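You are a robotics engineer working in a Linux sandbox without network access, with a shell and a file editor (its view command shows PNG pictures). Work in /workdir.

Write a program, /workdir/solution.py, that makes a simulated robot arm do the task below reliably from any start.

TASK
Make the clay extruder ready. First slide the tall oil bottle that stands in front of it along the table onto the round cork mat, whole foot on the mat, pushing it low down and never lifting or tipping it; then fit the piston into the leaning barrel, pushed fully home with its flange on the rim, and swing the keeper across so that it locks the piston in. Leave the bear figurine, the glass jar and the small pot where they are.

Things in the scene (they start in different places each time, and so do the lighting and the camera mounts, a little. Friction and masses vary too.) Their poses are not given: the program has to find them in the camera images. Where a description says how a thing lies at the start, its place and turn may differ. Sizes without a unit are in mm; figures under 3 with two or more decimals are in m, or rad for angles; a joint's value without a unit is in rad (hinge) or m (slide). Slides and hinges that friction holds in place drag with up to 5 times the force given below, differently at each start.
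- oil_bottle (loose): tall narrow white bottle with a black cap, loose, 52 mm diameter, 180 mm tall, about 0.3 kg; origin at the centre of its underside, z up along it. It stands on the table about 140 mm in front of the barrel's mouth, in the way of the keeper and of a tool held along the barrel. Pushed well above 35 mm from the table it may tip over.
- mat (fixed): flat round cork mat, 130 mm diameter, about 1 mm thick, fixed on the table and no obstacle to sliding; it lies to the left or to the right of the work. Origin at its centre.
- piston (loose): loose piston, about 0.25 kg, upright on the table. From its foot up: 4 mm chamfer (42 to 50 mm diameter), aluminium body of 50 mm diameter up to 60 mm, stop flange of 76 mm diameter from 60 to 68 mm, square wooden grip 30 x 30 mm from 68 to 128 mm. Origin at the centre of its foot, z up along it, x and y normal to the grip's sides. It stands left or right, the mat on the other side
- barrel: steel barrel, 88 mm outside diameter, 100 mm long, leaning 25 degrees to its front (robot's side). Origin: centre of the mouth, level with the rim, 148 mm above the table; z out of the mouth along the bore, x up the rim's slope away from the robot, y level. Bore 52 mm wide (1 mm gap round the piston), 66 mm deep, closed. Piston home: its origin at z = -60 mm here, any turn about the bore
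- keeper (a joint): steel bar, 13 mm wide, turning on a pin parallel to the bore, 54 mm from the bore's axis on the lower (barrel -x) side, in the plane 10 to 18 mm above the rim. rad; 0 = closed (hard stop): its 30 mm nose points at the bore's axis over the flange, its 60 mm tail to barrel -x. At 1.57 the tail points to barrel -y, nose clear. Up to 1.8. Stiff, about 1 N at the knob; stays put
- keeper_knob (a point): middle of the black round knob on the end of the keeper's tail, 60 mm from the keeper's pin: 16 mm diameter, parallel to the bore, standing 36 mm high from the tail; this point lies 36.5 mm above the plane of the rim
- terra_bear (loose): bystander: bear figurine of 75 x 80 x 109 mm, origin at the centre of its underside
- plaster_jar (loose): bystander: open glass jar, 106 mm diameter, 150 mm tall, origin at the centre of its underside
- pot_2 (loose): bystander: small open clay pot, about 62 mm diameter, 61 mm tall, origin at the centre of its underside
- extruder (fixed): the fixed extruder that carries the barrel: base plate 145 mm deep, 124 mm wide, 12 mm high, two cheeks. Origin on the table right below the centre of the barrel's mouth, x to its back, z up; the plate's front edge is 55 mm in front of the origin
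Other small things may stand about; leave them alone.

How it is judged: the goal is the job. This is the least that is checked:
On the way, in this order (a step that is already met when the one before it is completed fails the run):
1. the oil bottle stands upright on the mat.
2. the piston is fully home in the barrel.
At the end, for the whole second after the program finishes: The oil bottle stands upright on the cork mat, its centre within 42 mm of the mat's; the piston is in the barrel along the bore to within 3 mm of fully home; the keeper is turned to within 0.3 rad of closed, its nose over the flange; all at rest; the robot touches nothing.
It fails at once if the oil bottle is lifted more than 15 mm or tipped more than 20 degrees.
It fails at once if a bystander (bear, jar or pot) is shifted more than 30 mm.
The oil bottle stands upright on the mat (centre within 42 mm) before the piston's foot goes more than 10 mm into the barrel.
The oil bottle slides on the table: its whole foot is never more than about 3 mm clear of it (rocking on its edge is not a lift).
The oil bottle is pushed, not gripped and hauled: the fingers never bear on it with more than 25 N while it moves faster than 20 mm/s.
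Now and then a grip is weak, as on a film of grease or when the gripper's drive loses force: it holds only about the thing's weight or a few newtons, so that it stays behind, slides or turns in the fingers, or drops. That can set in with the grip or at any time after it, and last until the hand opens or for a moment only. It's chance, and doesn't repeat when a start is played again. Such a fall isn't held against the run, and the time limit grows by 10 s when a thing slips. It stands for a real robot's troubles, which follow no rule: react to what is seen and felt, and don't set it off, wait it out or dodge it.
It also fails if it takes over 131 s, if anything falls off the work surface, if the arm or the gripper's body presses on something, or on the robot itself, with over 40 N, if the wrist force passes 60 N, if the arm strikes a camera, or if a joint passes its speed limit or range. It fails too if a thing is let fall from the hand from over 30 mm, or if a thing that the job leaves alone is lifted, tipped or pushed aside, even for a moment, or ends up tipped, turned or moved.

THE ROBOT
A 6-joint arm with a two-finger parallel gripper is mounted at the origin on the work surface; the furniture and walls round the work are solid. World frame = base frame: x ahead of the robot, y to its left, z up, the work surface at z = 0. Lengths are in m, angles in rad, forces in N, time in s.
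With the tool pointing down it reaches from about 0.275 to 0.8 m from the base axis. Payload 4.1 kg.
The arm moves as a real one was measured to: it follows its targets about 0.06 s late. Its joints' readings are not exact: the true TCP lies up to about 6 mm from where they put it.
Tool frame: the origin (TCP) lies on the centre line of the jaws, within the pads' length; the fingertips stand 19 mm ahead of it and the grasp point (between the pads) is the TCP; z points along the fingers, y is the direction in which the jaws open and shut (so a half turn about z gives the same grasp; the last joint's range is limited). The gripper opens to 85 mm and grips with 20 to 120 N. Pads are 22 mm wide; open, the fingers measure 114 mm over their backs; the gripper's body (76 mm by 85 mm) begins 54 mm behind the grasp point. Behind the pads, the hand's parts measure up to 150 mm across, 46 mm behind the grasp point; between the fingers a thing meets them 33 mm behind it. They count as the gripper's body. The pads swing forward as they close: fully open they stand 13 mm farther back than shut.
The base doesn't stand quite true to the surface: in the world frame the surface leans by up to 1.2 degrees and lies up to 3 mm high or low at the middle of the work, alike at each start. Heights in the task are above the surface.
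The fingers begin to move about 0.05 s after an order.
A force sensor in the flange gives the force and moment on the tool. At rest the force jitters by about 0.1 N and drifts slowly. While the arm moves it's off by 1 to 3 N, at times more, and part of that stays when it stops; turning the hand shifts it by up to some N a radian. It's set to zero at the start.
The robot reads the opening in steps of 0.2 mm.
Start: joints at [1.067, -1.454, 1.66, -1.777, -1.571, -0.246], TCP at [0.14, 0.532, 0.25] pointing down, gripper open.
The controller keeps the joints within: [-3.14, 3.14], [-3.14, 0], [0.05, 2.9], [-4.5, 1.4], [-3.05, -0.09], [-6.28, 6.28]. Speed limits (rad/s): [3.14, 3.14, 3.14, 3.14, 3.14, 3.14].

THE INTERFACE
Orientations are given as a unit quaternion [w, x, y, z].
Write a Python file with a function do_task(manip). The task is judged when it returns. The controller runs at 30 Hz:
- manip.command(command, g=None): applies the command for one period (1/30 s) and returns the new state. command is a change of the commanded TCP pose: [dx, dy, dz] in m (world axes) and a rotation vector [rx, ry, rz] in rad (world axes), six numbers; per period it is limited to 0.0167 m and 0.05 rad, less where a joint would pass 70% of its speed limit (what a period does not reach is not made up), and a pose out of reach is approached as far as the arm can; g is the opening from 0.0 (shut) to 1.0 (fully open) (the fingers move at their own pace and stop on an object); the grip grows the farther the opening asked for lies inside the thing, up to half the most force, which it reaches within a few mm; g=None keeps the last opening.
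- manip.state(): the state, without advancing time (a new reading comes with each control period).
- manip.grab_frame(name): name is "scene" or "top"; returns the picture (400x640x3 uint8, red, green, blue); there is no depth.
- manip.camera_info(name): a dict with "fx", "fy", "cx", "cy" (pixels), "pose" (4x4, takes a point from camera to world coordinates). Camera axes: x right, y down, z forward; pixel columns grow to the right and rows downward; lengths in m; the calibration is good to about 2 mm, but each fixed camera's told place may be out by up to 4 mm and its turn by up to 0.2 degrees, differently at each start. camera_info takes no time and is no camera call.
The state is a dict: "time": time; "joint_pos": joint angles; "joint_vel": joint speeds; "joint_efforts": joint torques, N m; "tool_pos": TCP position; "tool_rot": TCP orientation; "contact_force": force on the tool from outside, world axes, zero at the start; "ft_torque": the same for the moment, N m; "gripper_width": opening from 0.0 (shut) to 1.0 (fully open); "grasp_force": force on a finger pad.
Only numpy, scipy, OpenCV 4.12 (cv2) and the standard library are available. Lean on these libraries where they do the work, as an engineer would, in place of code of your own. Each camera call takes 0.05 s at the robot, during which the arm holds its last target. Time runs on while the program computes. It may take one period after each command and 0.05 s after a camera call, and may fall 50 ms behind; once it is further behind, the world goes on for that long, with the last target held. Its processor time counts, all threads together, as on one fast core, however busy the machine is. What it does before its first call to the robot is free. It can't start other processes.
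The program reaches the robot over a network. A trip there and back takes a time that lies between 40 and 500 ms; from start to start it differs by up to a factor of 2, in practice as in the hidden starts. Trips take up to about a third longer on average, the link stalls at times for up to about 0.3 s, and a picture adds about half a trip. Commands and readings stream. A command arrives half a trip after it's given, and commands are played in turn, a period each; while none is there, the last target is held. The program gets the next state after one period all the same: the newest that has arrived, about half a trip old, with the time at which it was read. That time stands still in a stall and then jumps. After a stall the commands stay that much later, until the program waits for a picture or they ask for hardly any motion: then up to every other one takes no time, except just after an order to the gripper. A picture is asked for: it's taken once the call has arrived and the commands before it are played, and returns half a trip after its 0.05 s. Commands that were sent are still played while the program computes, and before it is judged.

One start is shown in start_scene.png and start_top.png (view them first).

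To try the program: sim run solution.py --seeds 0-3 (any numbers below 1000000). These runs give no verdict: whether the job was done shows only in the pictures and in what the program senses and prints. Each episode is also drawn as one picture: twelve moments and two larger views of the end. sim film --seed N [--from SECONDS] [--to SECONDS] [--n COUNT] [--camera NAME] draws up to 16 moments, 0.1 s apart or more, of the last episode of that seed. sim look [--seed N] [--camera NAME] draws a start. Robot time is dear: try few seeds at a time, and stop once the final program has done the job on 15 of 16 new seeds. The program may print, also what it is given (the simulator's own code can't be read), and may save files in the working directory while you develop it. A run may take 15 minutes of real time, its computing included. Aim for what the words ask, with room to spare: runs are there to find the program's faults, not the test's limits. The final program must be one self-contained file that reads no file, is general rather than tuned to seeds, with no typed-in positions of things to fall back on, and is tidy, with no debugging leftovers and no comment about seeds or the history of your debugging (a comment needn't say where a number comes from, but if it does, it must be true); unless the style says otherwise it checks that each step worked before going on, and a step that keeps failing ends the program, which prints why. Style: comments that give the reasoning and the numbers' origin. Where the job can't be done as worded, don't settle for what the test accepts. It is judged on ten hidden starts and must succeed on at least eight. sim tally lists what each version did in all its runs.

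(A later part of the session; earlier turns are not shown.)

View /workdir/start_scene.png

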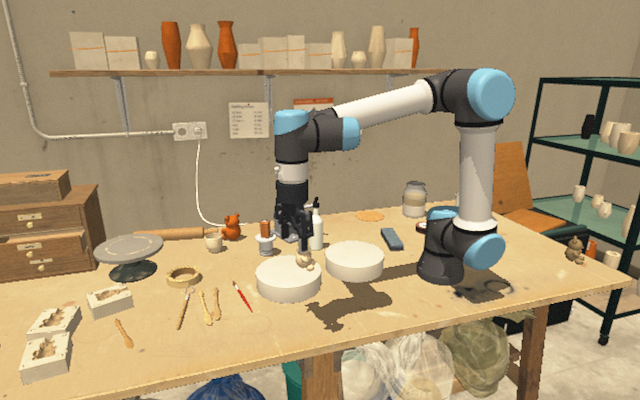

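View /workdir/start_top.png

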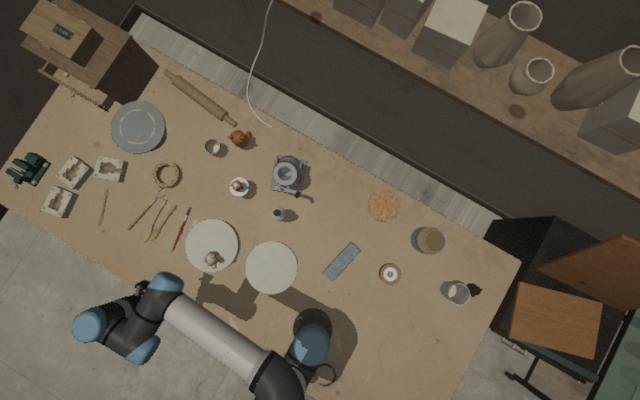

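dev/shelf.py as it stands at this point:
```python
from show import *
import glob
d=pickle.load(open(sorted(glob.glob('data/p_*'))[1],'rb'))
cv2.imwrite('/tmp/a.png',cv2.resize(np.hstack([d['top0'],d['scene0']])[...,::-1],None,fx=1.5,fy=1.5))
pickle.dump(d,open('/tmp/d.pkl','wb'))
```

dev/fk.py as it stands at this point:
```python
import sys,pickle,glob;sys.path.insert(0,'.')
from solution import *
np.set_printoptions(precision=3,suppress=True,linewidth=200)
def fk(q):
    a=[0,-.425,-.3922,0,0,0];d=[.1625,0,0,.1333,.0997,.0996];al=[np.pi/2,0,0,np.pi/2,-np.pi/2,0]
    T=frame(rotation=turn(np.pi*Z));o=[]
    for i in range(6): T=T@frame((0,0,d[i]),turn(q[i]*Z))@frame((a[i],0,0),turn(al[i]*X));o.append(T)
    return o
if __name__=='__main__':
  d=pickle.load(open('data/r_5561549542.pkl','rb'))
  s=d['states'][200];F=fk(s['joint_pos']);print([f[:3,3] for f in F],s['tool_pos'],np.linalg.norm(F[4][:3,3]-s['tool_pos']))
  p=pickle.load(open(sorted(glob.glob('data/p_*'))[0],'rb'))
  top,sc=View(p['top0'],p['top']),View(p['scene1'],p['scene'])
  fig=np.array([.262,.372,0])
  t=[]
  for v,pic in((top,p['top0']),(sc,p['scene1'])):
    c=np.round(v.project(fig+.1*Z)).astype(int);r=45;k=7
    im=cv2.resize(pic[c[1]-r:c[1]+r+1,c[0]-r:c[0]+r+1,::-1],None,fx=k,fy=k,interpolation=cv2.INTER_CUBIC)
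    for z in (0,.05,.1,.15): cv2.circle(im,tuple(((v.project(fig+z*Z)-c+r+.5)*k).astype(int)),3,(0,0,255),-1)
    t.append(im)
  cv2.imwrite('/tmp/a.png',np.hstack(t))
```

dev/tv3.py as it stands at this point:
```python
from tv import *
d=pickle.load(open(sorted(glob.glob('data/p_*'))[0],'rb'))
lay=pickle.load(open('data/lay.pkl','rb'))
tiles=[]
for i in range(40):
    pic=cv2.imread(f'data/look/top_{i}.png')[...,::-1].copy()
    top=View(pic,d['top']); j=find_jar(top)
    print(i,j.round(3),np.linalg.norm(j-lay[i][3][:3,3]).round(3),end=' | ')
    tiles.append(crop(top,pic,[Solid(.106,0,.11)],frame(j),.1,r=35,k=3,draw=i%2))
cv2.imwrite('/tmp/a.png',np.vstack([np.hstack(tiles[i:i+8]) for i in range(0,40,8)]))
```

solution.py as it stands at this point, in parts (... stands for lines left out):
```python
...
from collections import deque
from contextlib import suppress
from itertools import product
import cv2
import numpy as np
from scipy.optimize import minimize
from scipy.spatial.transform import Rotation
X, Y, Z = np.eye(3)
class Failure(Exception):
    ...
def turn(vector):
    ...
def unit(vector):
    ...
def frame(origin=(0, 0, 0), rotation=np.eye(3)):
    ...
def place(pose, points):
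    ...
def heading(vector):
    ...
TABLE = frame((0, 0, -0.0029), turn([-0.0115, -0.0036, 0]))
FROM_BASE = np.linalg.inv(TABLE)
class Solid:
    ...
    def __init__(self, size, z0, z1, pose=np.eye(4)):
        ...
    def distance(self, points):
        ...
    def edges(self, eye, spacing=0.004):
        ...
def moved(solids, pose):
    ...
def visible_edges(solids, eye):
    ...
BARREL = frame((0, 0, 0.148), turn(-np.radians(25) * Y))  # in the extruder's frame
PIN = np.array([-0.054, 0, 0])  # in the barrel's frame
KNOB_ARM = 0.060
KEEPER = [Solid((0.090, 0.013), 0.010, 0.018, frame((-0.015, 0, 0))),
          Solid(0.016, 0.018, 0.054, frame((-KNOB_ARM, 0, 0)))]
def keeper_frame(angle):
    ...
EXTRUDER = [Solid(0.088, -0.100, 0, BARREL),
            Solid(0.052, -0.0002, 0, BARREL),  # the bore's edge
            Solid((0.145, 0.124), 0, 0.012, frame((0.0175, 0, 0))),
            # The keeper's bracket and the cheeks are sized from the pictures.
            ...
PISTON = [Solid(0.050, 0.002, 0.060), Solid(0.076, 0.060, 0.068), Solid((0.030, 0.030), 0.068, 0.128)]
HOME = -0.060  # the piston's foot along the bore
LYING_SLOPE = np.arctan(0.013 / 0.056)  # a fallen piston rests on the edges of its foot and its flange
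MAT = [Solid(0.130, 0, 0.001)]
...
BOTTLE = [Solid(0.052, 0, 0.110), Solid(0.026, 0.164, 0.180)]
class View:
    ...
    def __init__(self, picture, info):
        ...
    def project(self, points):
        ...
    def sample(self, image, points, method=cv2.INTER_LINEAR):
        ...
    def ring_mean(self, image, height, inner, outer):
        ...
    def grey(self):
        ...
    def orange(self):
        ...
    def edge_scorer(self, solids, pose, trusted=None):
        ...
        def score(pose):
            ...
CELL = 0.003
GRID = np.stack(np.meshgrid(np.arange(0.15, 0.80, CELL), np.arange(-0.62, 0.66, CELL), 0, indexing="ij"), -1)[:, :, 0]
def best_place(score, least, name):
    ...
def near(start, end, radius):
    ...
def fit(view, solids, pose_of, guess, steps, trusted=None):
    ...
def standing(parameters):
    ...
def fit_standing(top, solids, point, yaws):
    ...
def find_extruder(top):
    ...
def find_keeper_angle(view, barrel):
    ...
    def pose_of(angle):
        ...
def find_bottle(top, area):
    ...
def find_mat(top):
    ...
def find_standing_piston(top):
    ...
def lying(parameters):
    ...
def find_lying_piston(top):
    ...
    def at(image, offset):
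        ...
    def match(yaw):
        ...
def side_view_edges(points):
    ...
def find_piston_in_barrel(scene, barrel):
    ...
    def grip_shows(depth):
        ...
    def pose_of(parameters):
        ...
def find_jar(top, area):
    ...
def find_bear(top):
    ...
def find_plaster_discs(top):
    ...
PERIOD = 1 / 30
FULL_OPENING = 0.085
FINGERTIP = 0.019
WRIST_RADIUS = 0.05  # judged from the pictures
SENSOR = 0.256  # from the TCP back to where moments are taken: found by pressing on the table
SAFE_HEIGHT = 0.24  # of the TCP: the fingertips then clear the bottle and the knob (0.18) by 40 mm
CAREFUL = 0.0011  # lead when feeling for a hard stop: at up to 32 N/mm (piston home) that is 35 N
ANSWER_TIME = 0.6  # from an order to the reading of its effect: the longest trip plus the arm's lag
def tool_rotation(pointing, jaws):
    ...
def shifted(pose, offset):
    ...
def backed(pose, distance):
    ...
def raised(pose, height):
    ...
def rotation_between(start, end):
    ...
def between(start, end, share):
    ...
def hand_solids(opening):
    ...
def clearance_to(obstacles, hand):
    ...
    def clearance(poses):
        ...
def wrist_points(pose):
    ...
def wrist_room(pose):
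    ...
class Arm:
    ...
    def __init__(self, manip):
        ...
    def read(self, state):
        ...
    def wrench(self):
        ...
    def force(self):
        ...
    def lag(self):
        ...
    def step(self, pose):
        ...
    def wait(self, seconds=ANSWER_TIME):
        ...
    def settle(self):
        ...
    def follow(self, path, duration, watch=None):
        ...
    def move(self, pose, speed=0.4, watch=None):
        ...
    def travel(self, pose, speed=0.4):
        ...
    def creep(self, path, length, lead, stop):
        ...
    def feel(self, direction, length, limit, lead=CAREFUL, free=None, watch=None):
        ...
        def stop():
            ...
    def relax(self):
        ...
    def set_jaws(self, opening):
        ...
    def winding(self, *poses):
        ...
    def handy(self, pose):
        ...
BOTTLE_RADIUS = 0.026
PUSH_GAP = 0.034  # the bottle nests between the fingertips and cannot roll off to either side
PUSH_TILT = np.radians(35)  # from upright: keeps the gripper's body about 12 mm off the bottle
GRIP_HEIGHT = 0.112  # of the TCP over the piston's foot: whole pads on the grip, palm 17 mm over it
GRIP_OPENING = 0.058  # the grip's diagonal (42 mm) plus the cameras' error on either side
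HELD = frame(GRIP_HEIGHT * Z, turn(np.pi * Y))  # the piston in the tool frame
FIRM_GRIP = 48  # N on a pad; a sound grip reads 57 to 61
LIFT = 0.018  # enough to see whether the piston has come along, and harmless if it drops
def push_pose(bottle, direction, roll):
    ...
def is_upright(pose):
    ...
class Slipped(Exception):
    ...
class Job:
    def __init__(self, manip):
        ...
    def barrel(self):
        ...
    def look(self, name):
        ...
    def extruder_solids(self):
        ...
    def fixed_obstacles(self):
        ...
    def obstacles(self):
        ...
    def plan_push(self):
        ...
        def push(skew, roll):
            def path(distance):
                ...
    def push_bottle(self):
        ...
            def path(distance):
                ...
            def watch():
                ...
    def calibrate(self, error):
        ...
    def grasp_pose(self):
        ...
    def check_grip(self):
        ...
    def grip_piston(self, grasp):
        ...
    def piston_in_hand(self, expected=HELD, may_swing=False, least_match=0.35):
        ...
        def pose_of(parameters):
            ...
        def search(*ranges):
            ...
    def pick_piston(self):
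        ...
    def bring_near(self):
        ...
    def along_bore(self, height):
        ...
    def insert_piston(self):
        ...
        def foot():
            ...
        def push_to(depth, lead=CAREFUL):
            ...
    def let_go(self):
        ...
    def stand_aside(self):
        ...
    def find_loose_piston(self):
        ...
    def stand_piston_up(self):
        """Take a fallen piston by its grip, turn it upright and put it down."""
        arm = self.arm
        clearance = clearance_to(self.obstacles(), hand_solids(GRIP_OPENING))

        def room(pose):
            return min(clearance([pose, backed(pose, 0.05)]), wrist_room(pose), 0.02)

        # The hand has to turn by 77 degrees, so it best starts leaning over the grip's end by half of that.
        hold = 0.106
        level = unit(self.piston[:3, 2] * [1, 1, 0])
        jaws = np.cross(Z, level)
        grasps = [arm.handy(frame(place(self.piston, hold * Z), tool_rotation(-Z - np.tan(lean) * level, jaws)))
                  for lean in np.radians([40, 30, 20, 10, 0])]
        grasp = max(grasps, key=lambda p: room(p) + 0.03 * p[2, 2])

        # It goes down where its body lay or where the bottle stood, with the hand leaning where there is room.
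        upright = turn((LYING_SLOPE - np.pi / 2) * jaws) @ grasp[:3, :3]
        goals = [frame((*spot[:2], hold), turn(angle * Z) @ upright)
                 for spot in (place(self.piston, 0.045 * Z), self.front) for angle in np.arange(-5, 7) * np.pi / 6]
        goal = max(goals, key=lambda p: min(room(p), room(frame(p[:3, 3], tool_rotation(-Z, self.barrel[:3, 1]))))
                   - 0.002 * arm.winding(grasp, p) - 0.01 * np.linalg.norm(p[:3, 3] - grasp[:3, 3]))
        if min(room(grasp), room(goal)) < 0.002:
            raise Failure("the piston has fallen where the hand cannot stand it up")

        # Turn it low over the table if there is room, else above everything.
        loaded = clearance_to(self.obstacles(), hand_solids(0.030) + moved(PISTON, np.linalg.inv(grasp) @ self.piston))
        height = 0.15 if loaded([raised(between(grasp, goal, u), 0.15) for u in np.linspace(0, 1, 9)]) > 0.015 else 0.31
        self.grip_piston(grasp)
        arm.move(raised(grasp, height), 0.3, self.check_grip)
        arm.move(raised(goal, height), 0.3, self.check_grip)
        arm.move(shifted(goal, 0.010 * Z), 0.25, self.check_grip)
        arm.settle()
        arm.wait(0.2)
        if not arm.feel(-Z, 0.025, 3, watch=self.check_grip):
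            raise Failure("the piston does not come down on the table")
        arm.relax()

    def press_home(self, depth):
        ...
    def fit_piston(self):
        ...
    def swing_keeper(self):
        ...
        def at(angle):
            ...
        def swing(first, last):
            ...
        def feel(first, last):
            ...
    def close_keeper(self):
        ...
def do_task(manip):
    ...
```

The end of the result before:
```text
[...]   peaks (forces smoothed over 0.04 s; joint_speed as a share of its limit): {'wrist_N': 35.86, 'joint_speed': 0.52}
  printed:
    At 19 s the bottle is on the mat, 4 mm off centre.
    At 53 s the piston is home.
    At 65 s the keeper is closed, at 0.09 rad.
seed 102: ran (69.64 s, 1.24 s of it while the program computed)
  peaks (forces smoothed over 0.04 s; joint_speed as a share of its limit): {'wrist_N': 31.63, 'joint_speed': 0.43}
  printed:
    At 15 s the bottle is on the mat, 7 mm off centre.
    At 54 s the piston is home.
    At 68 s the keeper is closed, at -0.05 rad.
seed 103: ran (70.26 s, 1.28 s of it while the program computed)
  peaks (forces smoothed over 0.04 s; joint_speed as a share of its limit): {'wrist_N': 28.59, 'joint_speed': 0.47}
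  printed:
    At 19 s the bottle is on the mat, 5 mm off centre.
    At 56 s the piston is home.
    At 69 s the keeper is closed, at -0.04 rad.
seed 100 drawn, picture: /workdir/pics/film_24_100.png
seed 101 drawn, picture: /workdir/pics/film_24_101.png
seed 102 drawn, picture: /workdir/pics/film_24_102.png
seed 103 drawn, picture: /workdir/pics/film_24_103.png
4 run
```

```bash
cd /workdir; cat > dev/ends.py <<'E'
import sys,glob,cv2,numpy as np
t=[]
for s in sys.argv[1:]:
    f=max(glob.glob(f'pics/film_*_{s}.png'),key=lambda f:int(f.split('_')[1])); im=cv2.imread(f)
    a=cv2.resize(im[810:1010,150:470],None,fx=1.5,fy=1.5,interpolation=cv2.INTER_CUBIC); b=cv2.resize(im[840:990,770:1030],None,fx=2,fy=2,interpolation=cv2.INTER_CUBIC)
    x=np.hstack([a,b]); cv2.putText(x,s,(5,20),0,.7,(0,255,255),2); t.append(x)
if len(t)%2: t.append(t[0]*0)
cv2.imwrite('/tmp/a.png',np.vstack([np.hstack(t[i:i+2]) for i in range(0,len(t),2)]))
E
python3 dev/ends.py 100 101 102 103; sim film --seed 101 --from 5.5 --to 15 --n 12 --camera scene
```

View /tmp/a.png

View /workdir/pics/part_3_101.png

```text
picture: /workdir/pics/part_3_101.png
```

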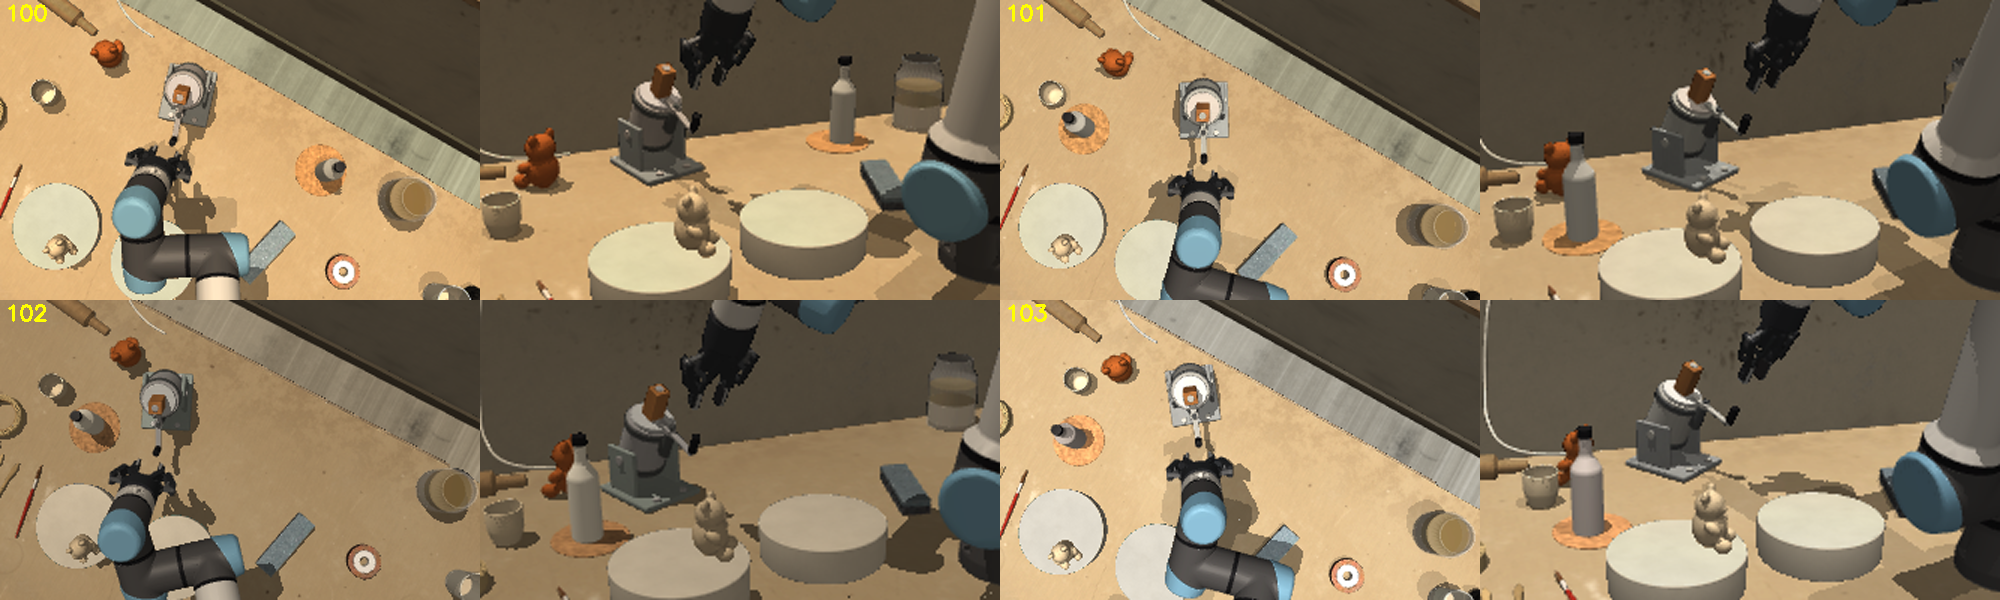

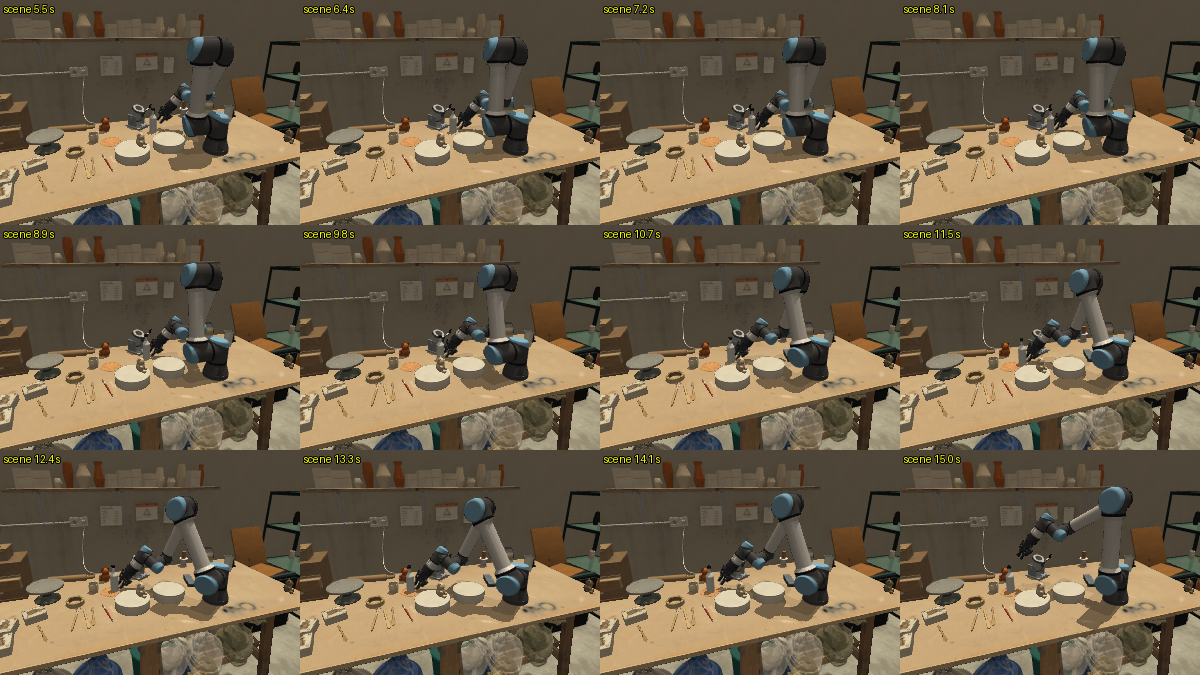

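```bash
cd /workdir; cat > dev/tlie.py <<'E'
import sys,pickle,time,glob; sys.path.insert(0,'.')
from solution import *
d=pickle.load(open(sorted(glob.glob('data/p_*'))[0],'rb')); st=pickle.load(open('data/r_5561549542.pkl','rb'))['states'][0]
class M:
    def __init__(s,p): s.p=p
    def state(s): return st
    def camera_info(s,n): return d[n]
    def grab_frame(s,n): return s.p
class Done(Exception): pass
rng=np.random.default_rng(0); ok=n=0
for i in range(0,40,4):
    j=Job(M(cv2.imread(f'data/look/top_{i}.png')[...,::-1].copy())); j.bottle=j.mat
    def g(p): raise Done(p)
    j.grip_piston=g; o=[]
    while len(o)<8:
        p=lying((*(j.front[:2]+rng.normal(0,.06,2)),rng.uniform(-3.14,3.14),0))
        P=place(p,np.vstack([s.edges(3*X)[0] for s in PISTON]))
        if min(s.distance(P).min() for s in j.obstacles())<0: continue
        j.piston=p
        try: j.stand_piston_up()
        except Done as e: o.append(round(np.degrees(np.arccos(-e.args[0][2,2])))); ok+=1
        except Failure: o.append('X')
        n+=1
    print(i,o)
print(ok,n)
E
python3 dev/tlie.py
cat > dev/h2.py <<'E'


class _W:
    def __init__(s,m): s.m=m; s.n=0; s.k=0; s.q=[]
    def state(s): return s.m.state()
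    def camera_info(s,n): return s.m.camera_info(n)
    def grab_frame(s,n):
        s.n+=n=='scene'; return s.m.grab_frame(n)
    def command(s,c,g=None):
        if s.n>=INJECT[0]:
            s.k+=1
            if 0<=s.k-INJECT[1]<INJECT[2]: g=0.0315/0.085
        st=s.m.command(c,g); s.q.append(st['joint_pos']); return st
_do=do_task
def do_task(m):
    w=_W(m); _do(w); print(np.min(w.q,0).round(2),np.max(w.q,0).round(2))
E
(cat solution.py dev/h2.py; echo "INJECT=(3,1,14)") > dev/inj.py; sim run dev/inj.py --seeds 12;  (cat solution.py dev/h2.py; echo "INJECT=(2,88,14)") > dev/inj.py; sim run dev/inj.py --seeds 18
```

```text
0 ['X', 10, 30, 20, 40, 40, 40, 'X']
4 [20, 'X', 40, 10, 40, 40, 'X', 0]
8 ['X', 40, 40, 0, 'X', 30, 40, 'X']
12 [30, 40, 40, 0, 'X', 40, 0, 40]
16 [40, 'X', 'X', 40, 0, 40, 'X', 'X']
20 [40, 0, 0, 'X', 40, 0, 20, 40]
24 ['X', 20, 'X', 'X', 0, 0, 40, 'X']
28 [40, 0, 40, 40, 'X', 20, 0, 'X']
32 [40, 'X', 40, 40, 40, 'X', 40, 40]
36 ['X', 'X', 30, 40, 40, 'X', 30, 'X']
55 80
seed 12: ran (65.83 s, 1.35 s of it while the program computed)
  peaks (forces smoothed over 0.04 s; joint_speed as a share of its limit): {'wrist_N': 35.0, 'joint_speed': 0.36}
  printed:
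    At 19 s the bottle is on the mat, 4 mm off centre.
    At 51 s the piston is home.
    At 64 s the keeper is closed, at -0.02 rad.
    [-0.51 -1.61  1.42 -3.12 -2.21 -2.1 ] [ 1.07 -1.12  2.29 -1.6  -1.57  0.41]
seed 12 drawn, picture: /workdir/pics/film_25_12.png
1 run
seed 18: ran (107.97 s, 2.3 s of it while the program computed)
  peaks (forces smoothed over 0.04 s; joint_speed as a share of its limit): {'wrist_N': 37.33, 'joint_speed': 0.65}
  printed:
    At 18 s the bottle is on the mat, 1 mm off centre.
    At 28 s the piston has left the fingers; looking for it.
    At 93 s the piston is home.
    At 106 s the keeper is closed, at 0.10 rad.
    [-0.75 -2.25  1.39 -3.39 -2.24 -2.72] [ 1.07 -1.11  2.78 -1.59 -0.58  3.49]
seed 18 drawn, picture: /workdir/pics/film_26_18.png
1 run
```

```bash
cd /workdir; python3 dev/ends.py 12 18; sed 's/raise Failure("the piston has fallen where the hand cannot stand it up")/print("   g",round(clearance([grasp])*1e3),round(wrist_room(grasp)*1e3),"lean",round(np.degrees(np.arccos(-grasp[2,2]))),"goal",round(clearance([goal])*1e3),round(wrist_room(goal)*1e3)); raise Failure("x")/' solution.py > /tmp/solution.py; sed "s#sys.path.insert(0,'.')#sys.path.insert(0,'/tmp')#" dev/tlie.py > /tmp/t.py; python3 /tmp/t.py
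```

View /workdir/pics/film_26_18.png

View /tmp/a.png

```text
   g 2 162 lean 0 goal 31 28
   g -13 162 lean 0 goal 26 28
0 ['X', 10, 30, 20, 40, 40, 40, 'X']
   g -23 162 lean 0 goal 32 28
   g 0 162 lean 0 goal 30 28
4 [20, 'X', 40, 10, 40, 40, 'X', 0]
   g -27 136 lean 30 goal 49 26
   g 1 118 lean 40 goal 55 57
   g -16 116 lean 40 goal 19 104
8 ['X', 40, 40, 0, 'X', 30, 40, 'X']
   g -13 110 lean 40 goal 31 162
12 [30, 40, 40, 0, 'X', 40, 0, 40]
   g -1 144 lean 10 goal 33 35
   g -7 9 lean 40 goal 50 185
   g -1 162 lean 0 goal 31 28
   g -7 112 lean 40 goal 35 127
16 [40, 'X', 'X', 40, 0, 40, 'X', 'X']
   g -8 113 lean 40 goal 49 89
20 [40, 0, 0, 'X', 40, 0, 20, 40]
   g -5 70 lean 40 goal 32 185
   g -19 162 lean 0 goal 21 28
   g -12 162 lean 0 goal 34 28
   g -15 96 lean 40 goal 32 40
24 ['X', 20, 'X', 'X', 0, 0, 40, 'X']
   g -30 -8 lean 40 goal 67 76
   g -31 161 lean 10 goal 40 26
28 [40, 0, 40, 40, 'X', 20, 0, 'X']
   g -3 162 lean 0 goal 31 26
   g -6 162 lean 0 goal 31 28
32 [40, 'X', 40, 40, 40, 'X', 40, 40]
   g -26 164 lean 20 goal 27 56
   g 2 161 lean 10 goal 51 73
   g -2 162 lean 0 goal 61 28
   g 0 81 lean 10 goal 43 73
36 ['X', 'X', 30, 40, 40, 'X', 30, 'X']
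55 80
```

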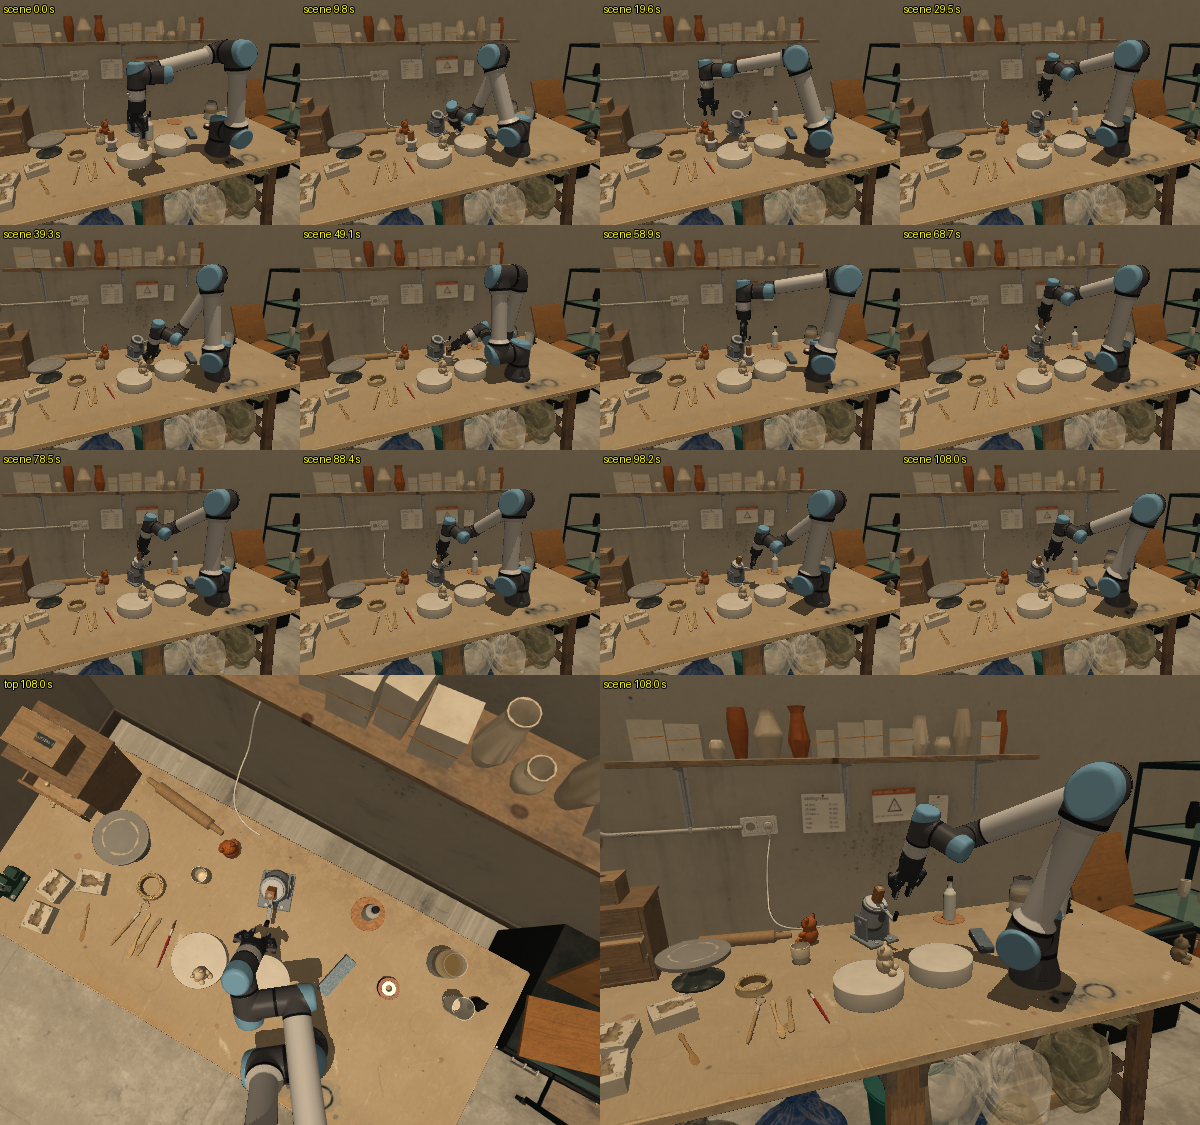

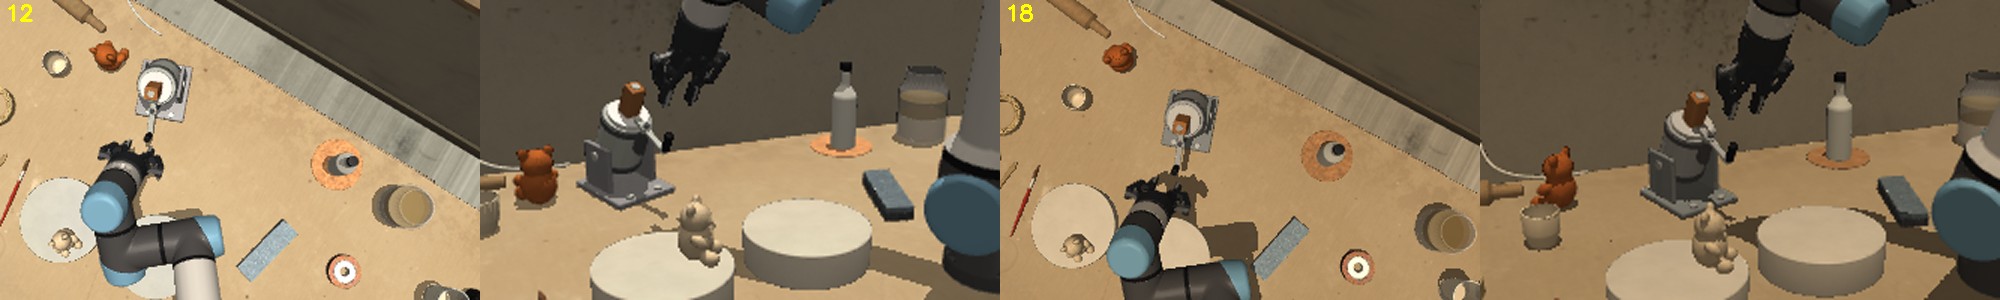

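```bash
cd /workdir; sim run solution.py --seeds 104-109; python3 dev/ends.py 104 105 106 107 108 109
```

View /tmp/a.png

```text
seed 104: ran (70.24 s, 1.3 s of it while the program computed)
  peaks (forces smoothed over 0.04 s; joint_speed as a share of its limit): {'wrist_N': 31.4, 'joint_speed': 0.48}
  printed:
    At 17 s the bottle is on the mat, 4 mm off centre.
    At 54 s the piston is home.
    At 69 s the keeper is closed, at 0.03 rad.
seed 105: ran (73.98 s, 1.38 s of it while the program computed)
  peaks (forces smoothed over 0.04 s; joint_speed as a share of its limit): {'wrist_N': 29.06, 'joint_speed': 0.37}
  printed:
    At 19 s the bottle is on the mat, 4 mm off centre.
    At 56 s the piston is home.
    At 72 s the keeper is closed, at 0.01 rad.
seed 106: ran (64.13 s, 1.24 s of it while the program computed)
  peaks (forces smoothed over 0.04 s; joint_speed as a share of its limit): {'wrist_N': 28.91, 'joint_speed': 0.58}
  printed:
    At 19 s the bottle is on the mat, 5 mm off centre.
    At 51 s the piston is home.
    At 63 s the keeper is closed, at 0.04 rad.
seed 107: ran (60.18 s, 1.35 s of it while the program computed)
  peaks (forces smoothed over 0.04 s; joint_speed as a share of its limit): {'wrist_N': 29.43, 'joint_speed': 0.52}
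  printed:
    At 18 s the bottle is on the mat, 7 mm off centre.
    At 47 s the piston is home.
    At 59 s the keeper is closed, at 0.03 rad.
seed 108: ran (73.37 s, 1.25 s of it while the program computed)
  peaks (forces smoothed over 0.04 s; joint_speed as a share of its limit): {'wrist_N': 33.99, 'joint_speed': 0.57}
  printed:
    At 19 s the bottle is on the mat, 7 mm off centre.
    At 57 s the piston is home.
    At 72 s the keeper is closed, at 0.01 rad.
seed 109: ran (66.74 s, 1.28 s of it while the program computed)
  peaks (forces smoothed over 0.04 s; joint_speed as a share of its limit): {'wrist_N': 36.51, 'joint_speed': 0.49}
  printed:
    At 17 s the bottle is on the mat, 10 mm off centre.
    At 51 s the piston is home.
    At 65 s the keeper is closed, at 0.01 rad.
seed 104 drawn, picture: /workdir/pics/film_32_104.png
seed 105 drawn, picture: /workdir/pics/film_32_105.png
seed 106 drawn, picture: /workdir/pics/film_32_106.png
seed 107 drawn, picture: /workdir/pics/film_32_107.png
seed 108 drawn, picture: /workdir/pics/film_32_108.png
seed 109 drawn, picture: /workdir/pics/film_32_109.png
6 run
```

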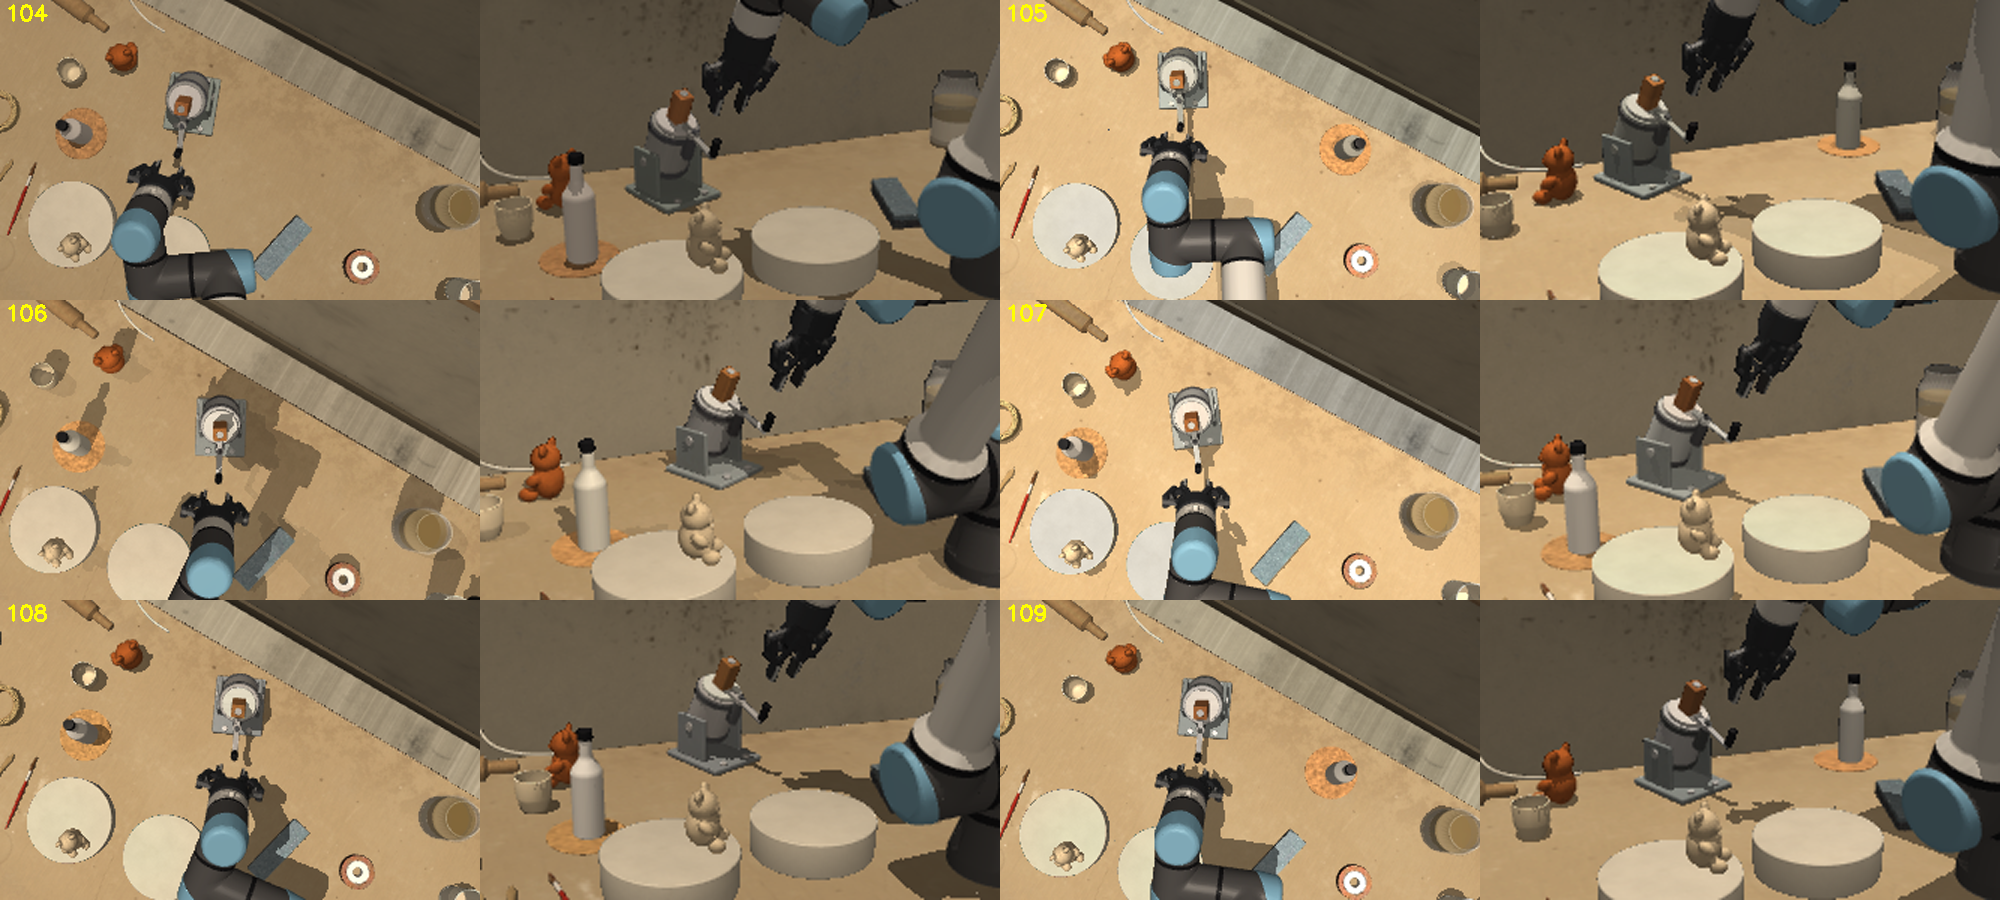

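```bash
cd /workdir; sim run solution.py --seeds 110-115; python3 dev/ends.py 110 111 112 113 114 115; sim tally solution.py; grep -n -i "seed\|LOG\|debug" solution.py; wc -l solution.py
```

View /tmp/a.png

```text
seed 110: ran (65.66 s, 1.38 s of it while the program computed)
  peaks (forces smoothed over 0.04 s; joint_speed as a share of its limit): {'wrist_N': 26.75, 'joint_speed': 0.54}
  printed:
    At 17 s the bottle is on the mat, 6 mm off centre.
    At 51 s the piston is home.
    At 64 s the keeper is closed, at 0.02 rad.
seed 111: ran (60.26 s, 1.32 s of it while the program computed)
  peaks (forces smoothed over 0.04 s; joint_speed as a share of its limit): {'wrist_N': 28.33, 'joint_speed': 0.51}
  printed:
    At 16 s the bottle is on the mat, 6 mm off centre.
    At 48 s the piston is home.
    At 59 s the keeper is closed, at 0.04 rad.
seed 112: ran (57.58 s, 1.32 s of it while the program computed)
  peaks (forces smoothed over 0.04 s; joint_speed as a share of its limit): {'wrist_N': 31.82, 'joint_speed': 0.47}
  printed:
    At 16 s the bottle is on the mat, 3 mm off centre.
    At 45 s the piston is home.
    At 56 s the keeper is closed, at 0.01 rad.
seed 113: ran (72.86 s, 1.33 s of it while the program computed)
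  peaks (forces smoothed over 0.04 s; joint_speed as a share of its limit): {'wrist_N': 27.76, 'joint_speed': 0.51}
  printed:
    At 17 s the bottle is on the mat, 8 mm off centre.
    At 57 s the piston is home.
    At 71 s the keeper is closed, at 0.09 rad.
seed 114: ran (71.93 s, 1.32 s of it while the program computed)
  peaks (forces smoothed over 0.04 s; joint_speed as a share of its limit): {'wrist_N': 30.38, 'joint_speed': 0.52}
  printed:
    At 19 s the bottle is on the mat, 8 mm off centre.
    At 55 s the piston is home.
    At 70 s the keeper is closed, at 0.04 rad.
seed 115: ran (69.51 s, 1.3 s of it while the program computed)
  peaks (forces smoothed over 0.04 s; joint_speed as a share of its limit): {'wrist_N': 32.96, 'joint_speed': 0.33}
  printed:
    At 21 s the bottle is on the mat, 5 mm off centre.
    At 55 s the piston is home.
    At 68 s the keeper is closed, at -0.02 rad.
seed 110 drawn, picture: /workdir/pics/film_38_110.png
seed 111 drawn, picture: /workdir/pics/film_38_111.png
seed 112 drawn, picture: /workdir/pics/film_38_112.png
seed 113 drawn, picture: /workdir/pics/film_38_113.png
seed 114 drawn, picture: /workdir/pics/film_38_114.png
seed 115 drawn, picture: /workdir/pics/film_38_115.png
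6 run
version 1, dev/probe.py: 2 runs, on seeds 0-1; peak wrist force 4 N, highest fall 0 mm, largest shift of a thing to be left alone 0 mm
version 2, dev/touch.py: 2 runs, on seeds 0-1; peak wrist force 61 N, highest fall 0 mm, largest shift of a thing to be left alone 0 mm
version 3, dev/run.py: 2 runs, on seeds 1-2; peak wrist force 5 N, highest fall 0 mm, largest shift of a thing to be left alone 0 mm
version 4, dev/run.py: 3 runs, on seeds 1-3; peak wrist force 26 N, highest fall 0 mm, largest shift of a thing to be left alone 0 mm
version 5, dev/run.py: 4 runs, on seeds 3-6; peak wrist force 51 N, highest fall 0 mm, largest shift of a thing to be left alone 0 mm
version 6, dev/inj.py: 2 runs, on seeds 7-8; peak wrist force 6 N, highest fall 812 mm, largest shift of a thing to be left alone 0 mm
version 7, dev/inj.py: 3 runs, on seeds 7-9; peak wrist force 39 N, highest fall 82 mm, largest shift of a thing to be left alone 0 mm
version 8, dev/inj.py: 1 runs, on seeds 10; peak wrist force 38 N, highest fall 0 mm, largest shift of a thing to be left alone 0 mm
version 9, dev/inj.py: 1 runs, on seeds 11; peak wrist force 29 N, highest fall 16 mm, largest shift of a thing to be left alone 0 mm
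version 10, solution.py as it stands: 16 runs, on seeds 100-115; peak wrist force 36 N, highest fall 0 mm, largest shift of a thing to be left alone 0 mm
version 11, dev/inj.py: 1 runs, on seeds 12; peak wrist force 35 N, highest fall 2 mm, largest shift of a thing to be left alone 0 mm
version 12, dev/inj.py: 1 runs, on seeds 18; peak wrist force 37 N, highest fall 94 mm, largest shift of a thing to be left alone 0 mm
132:    Colours are logarithms of ratios, relative to the bare table, which takes out the strength
141:        red, green, blue = cv2.split(np.log(picture.astype(np.float32) + 12))
1078 solution.py
```

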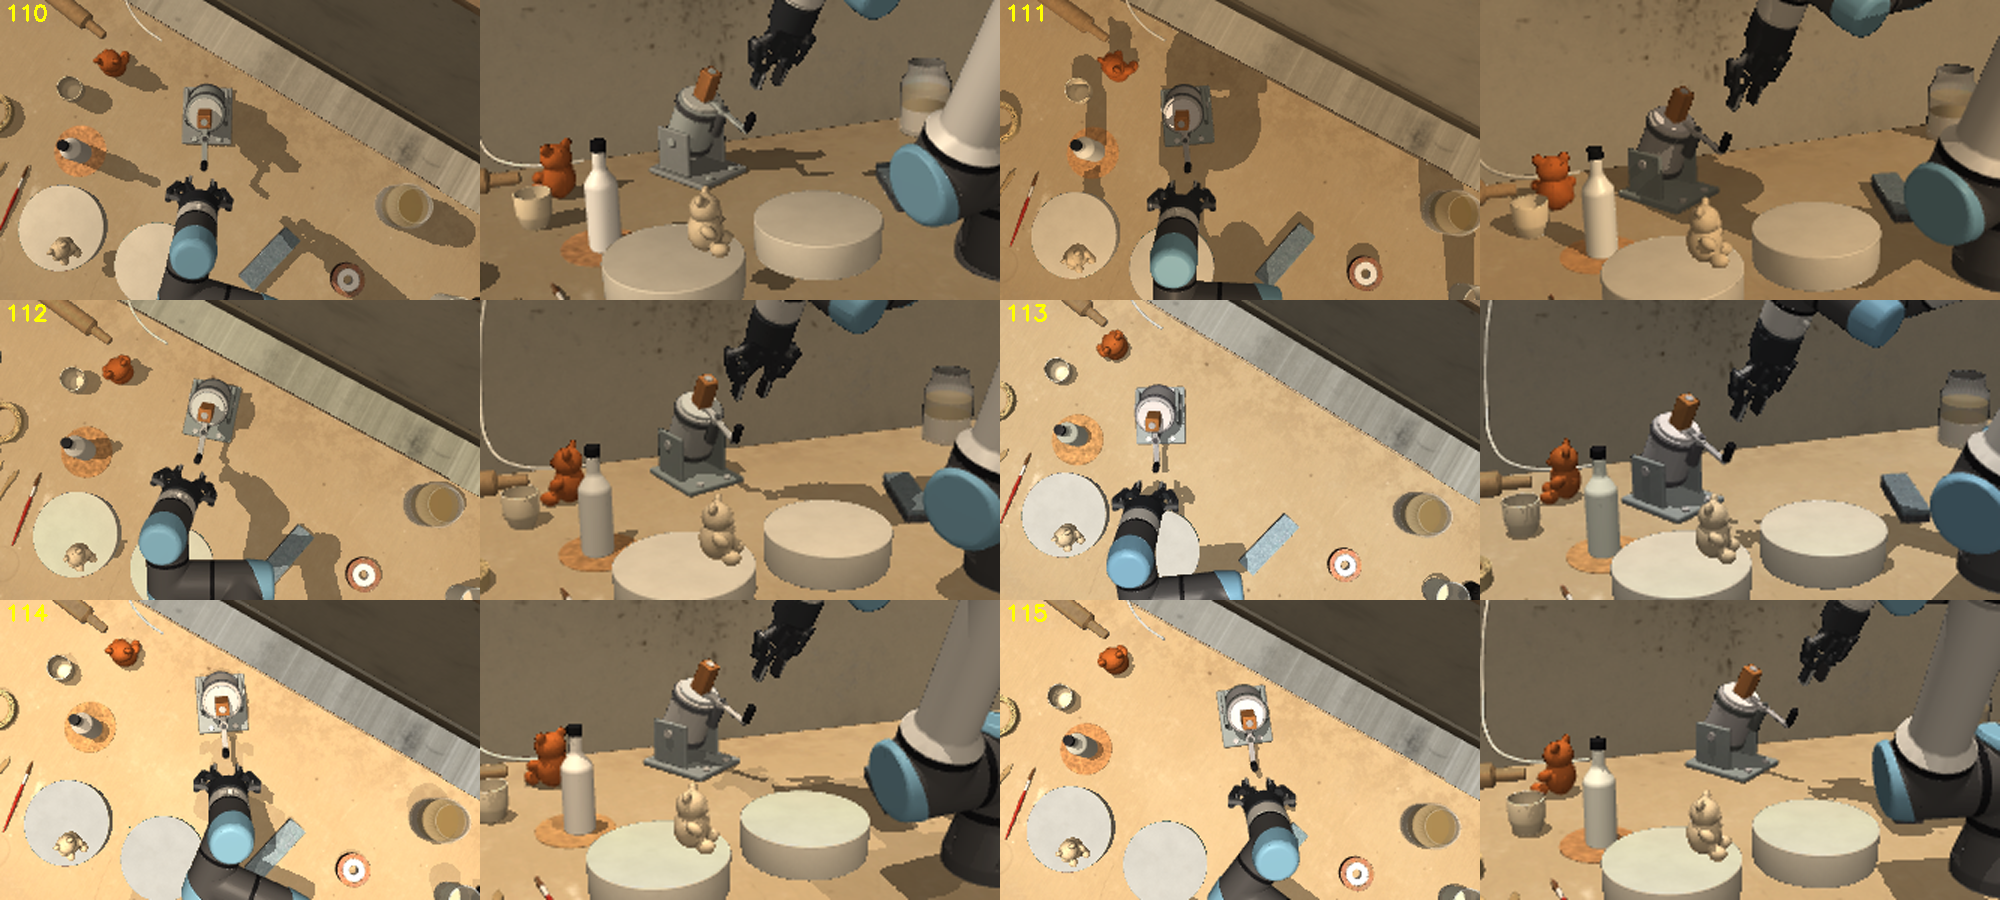

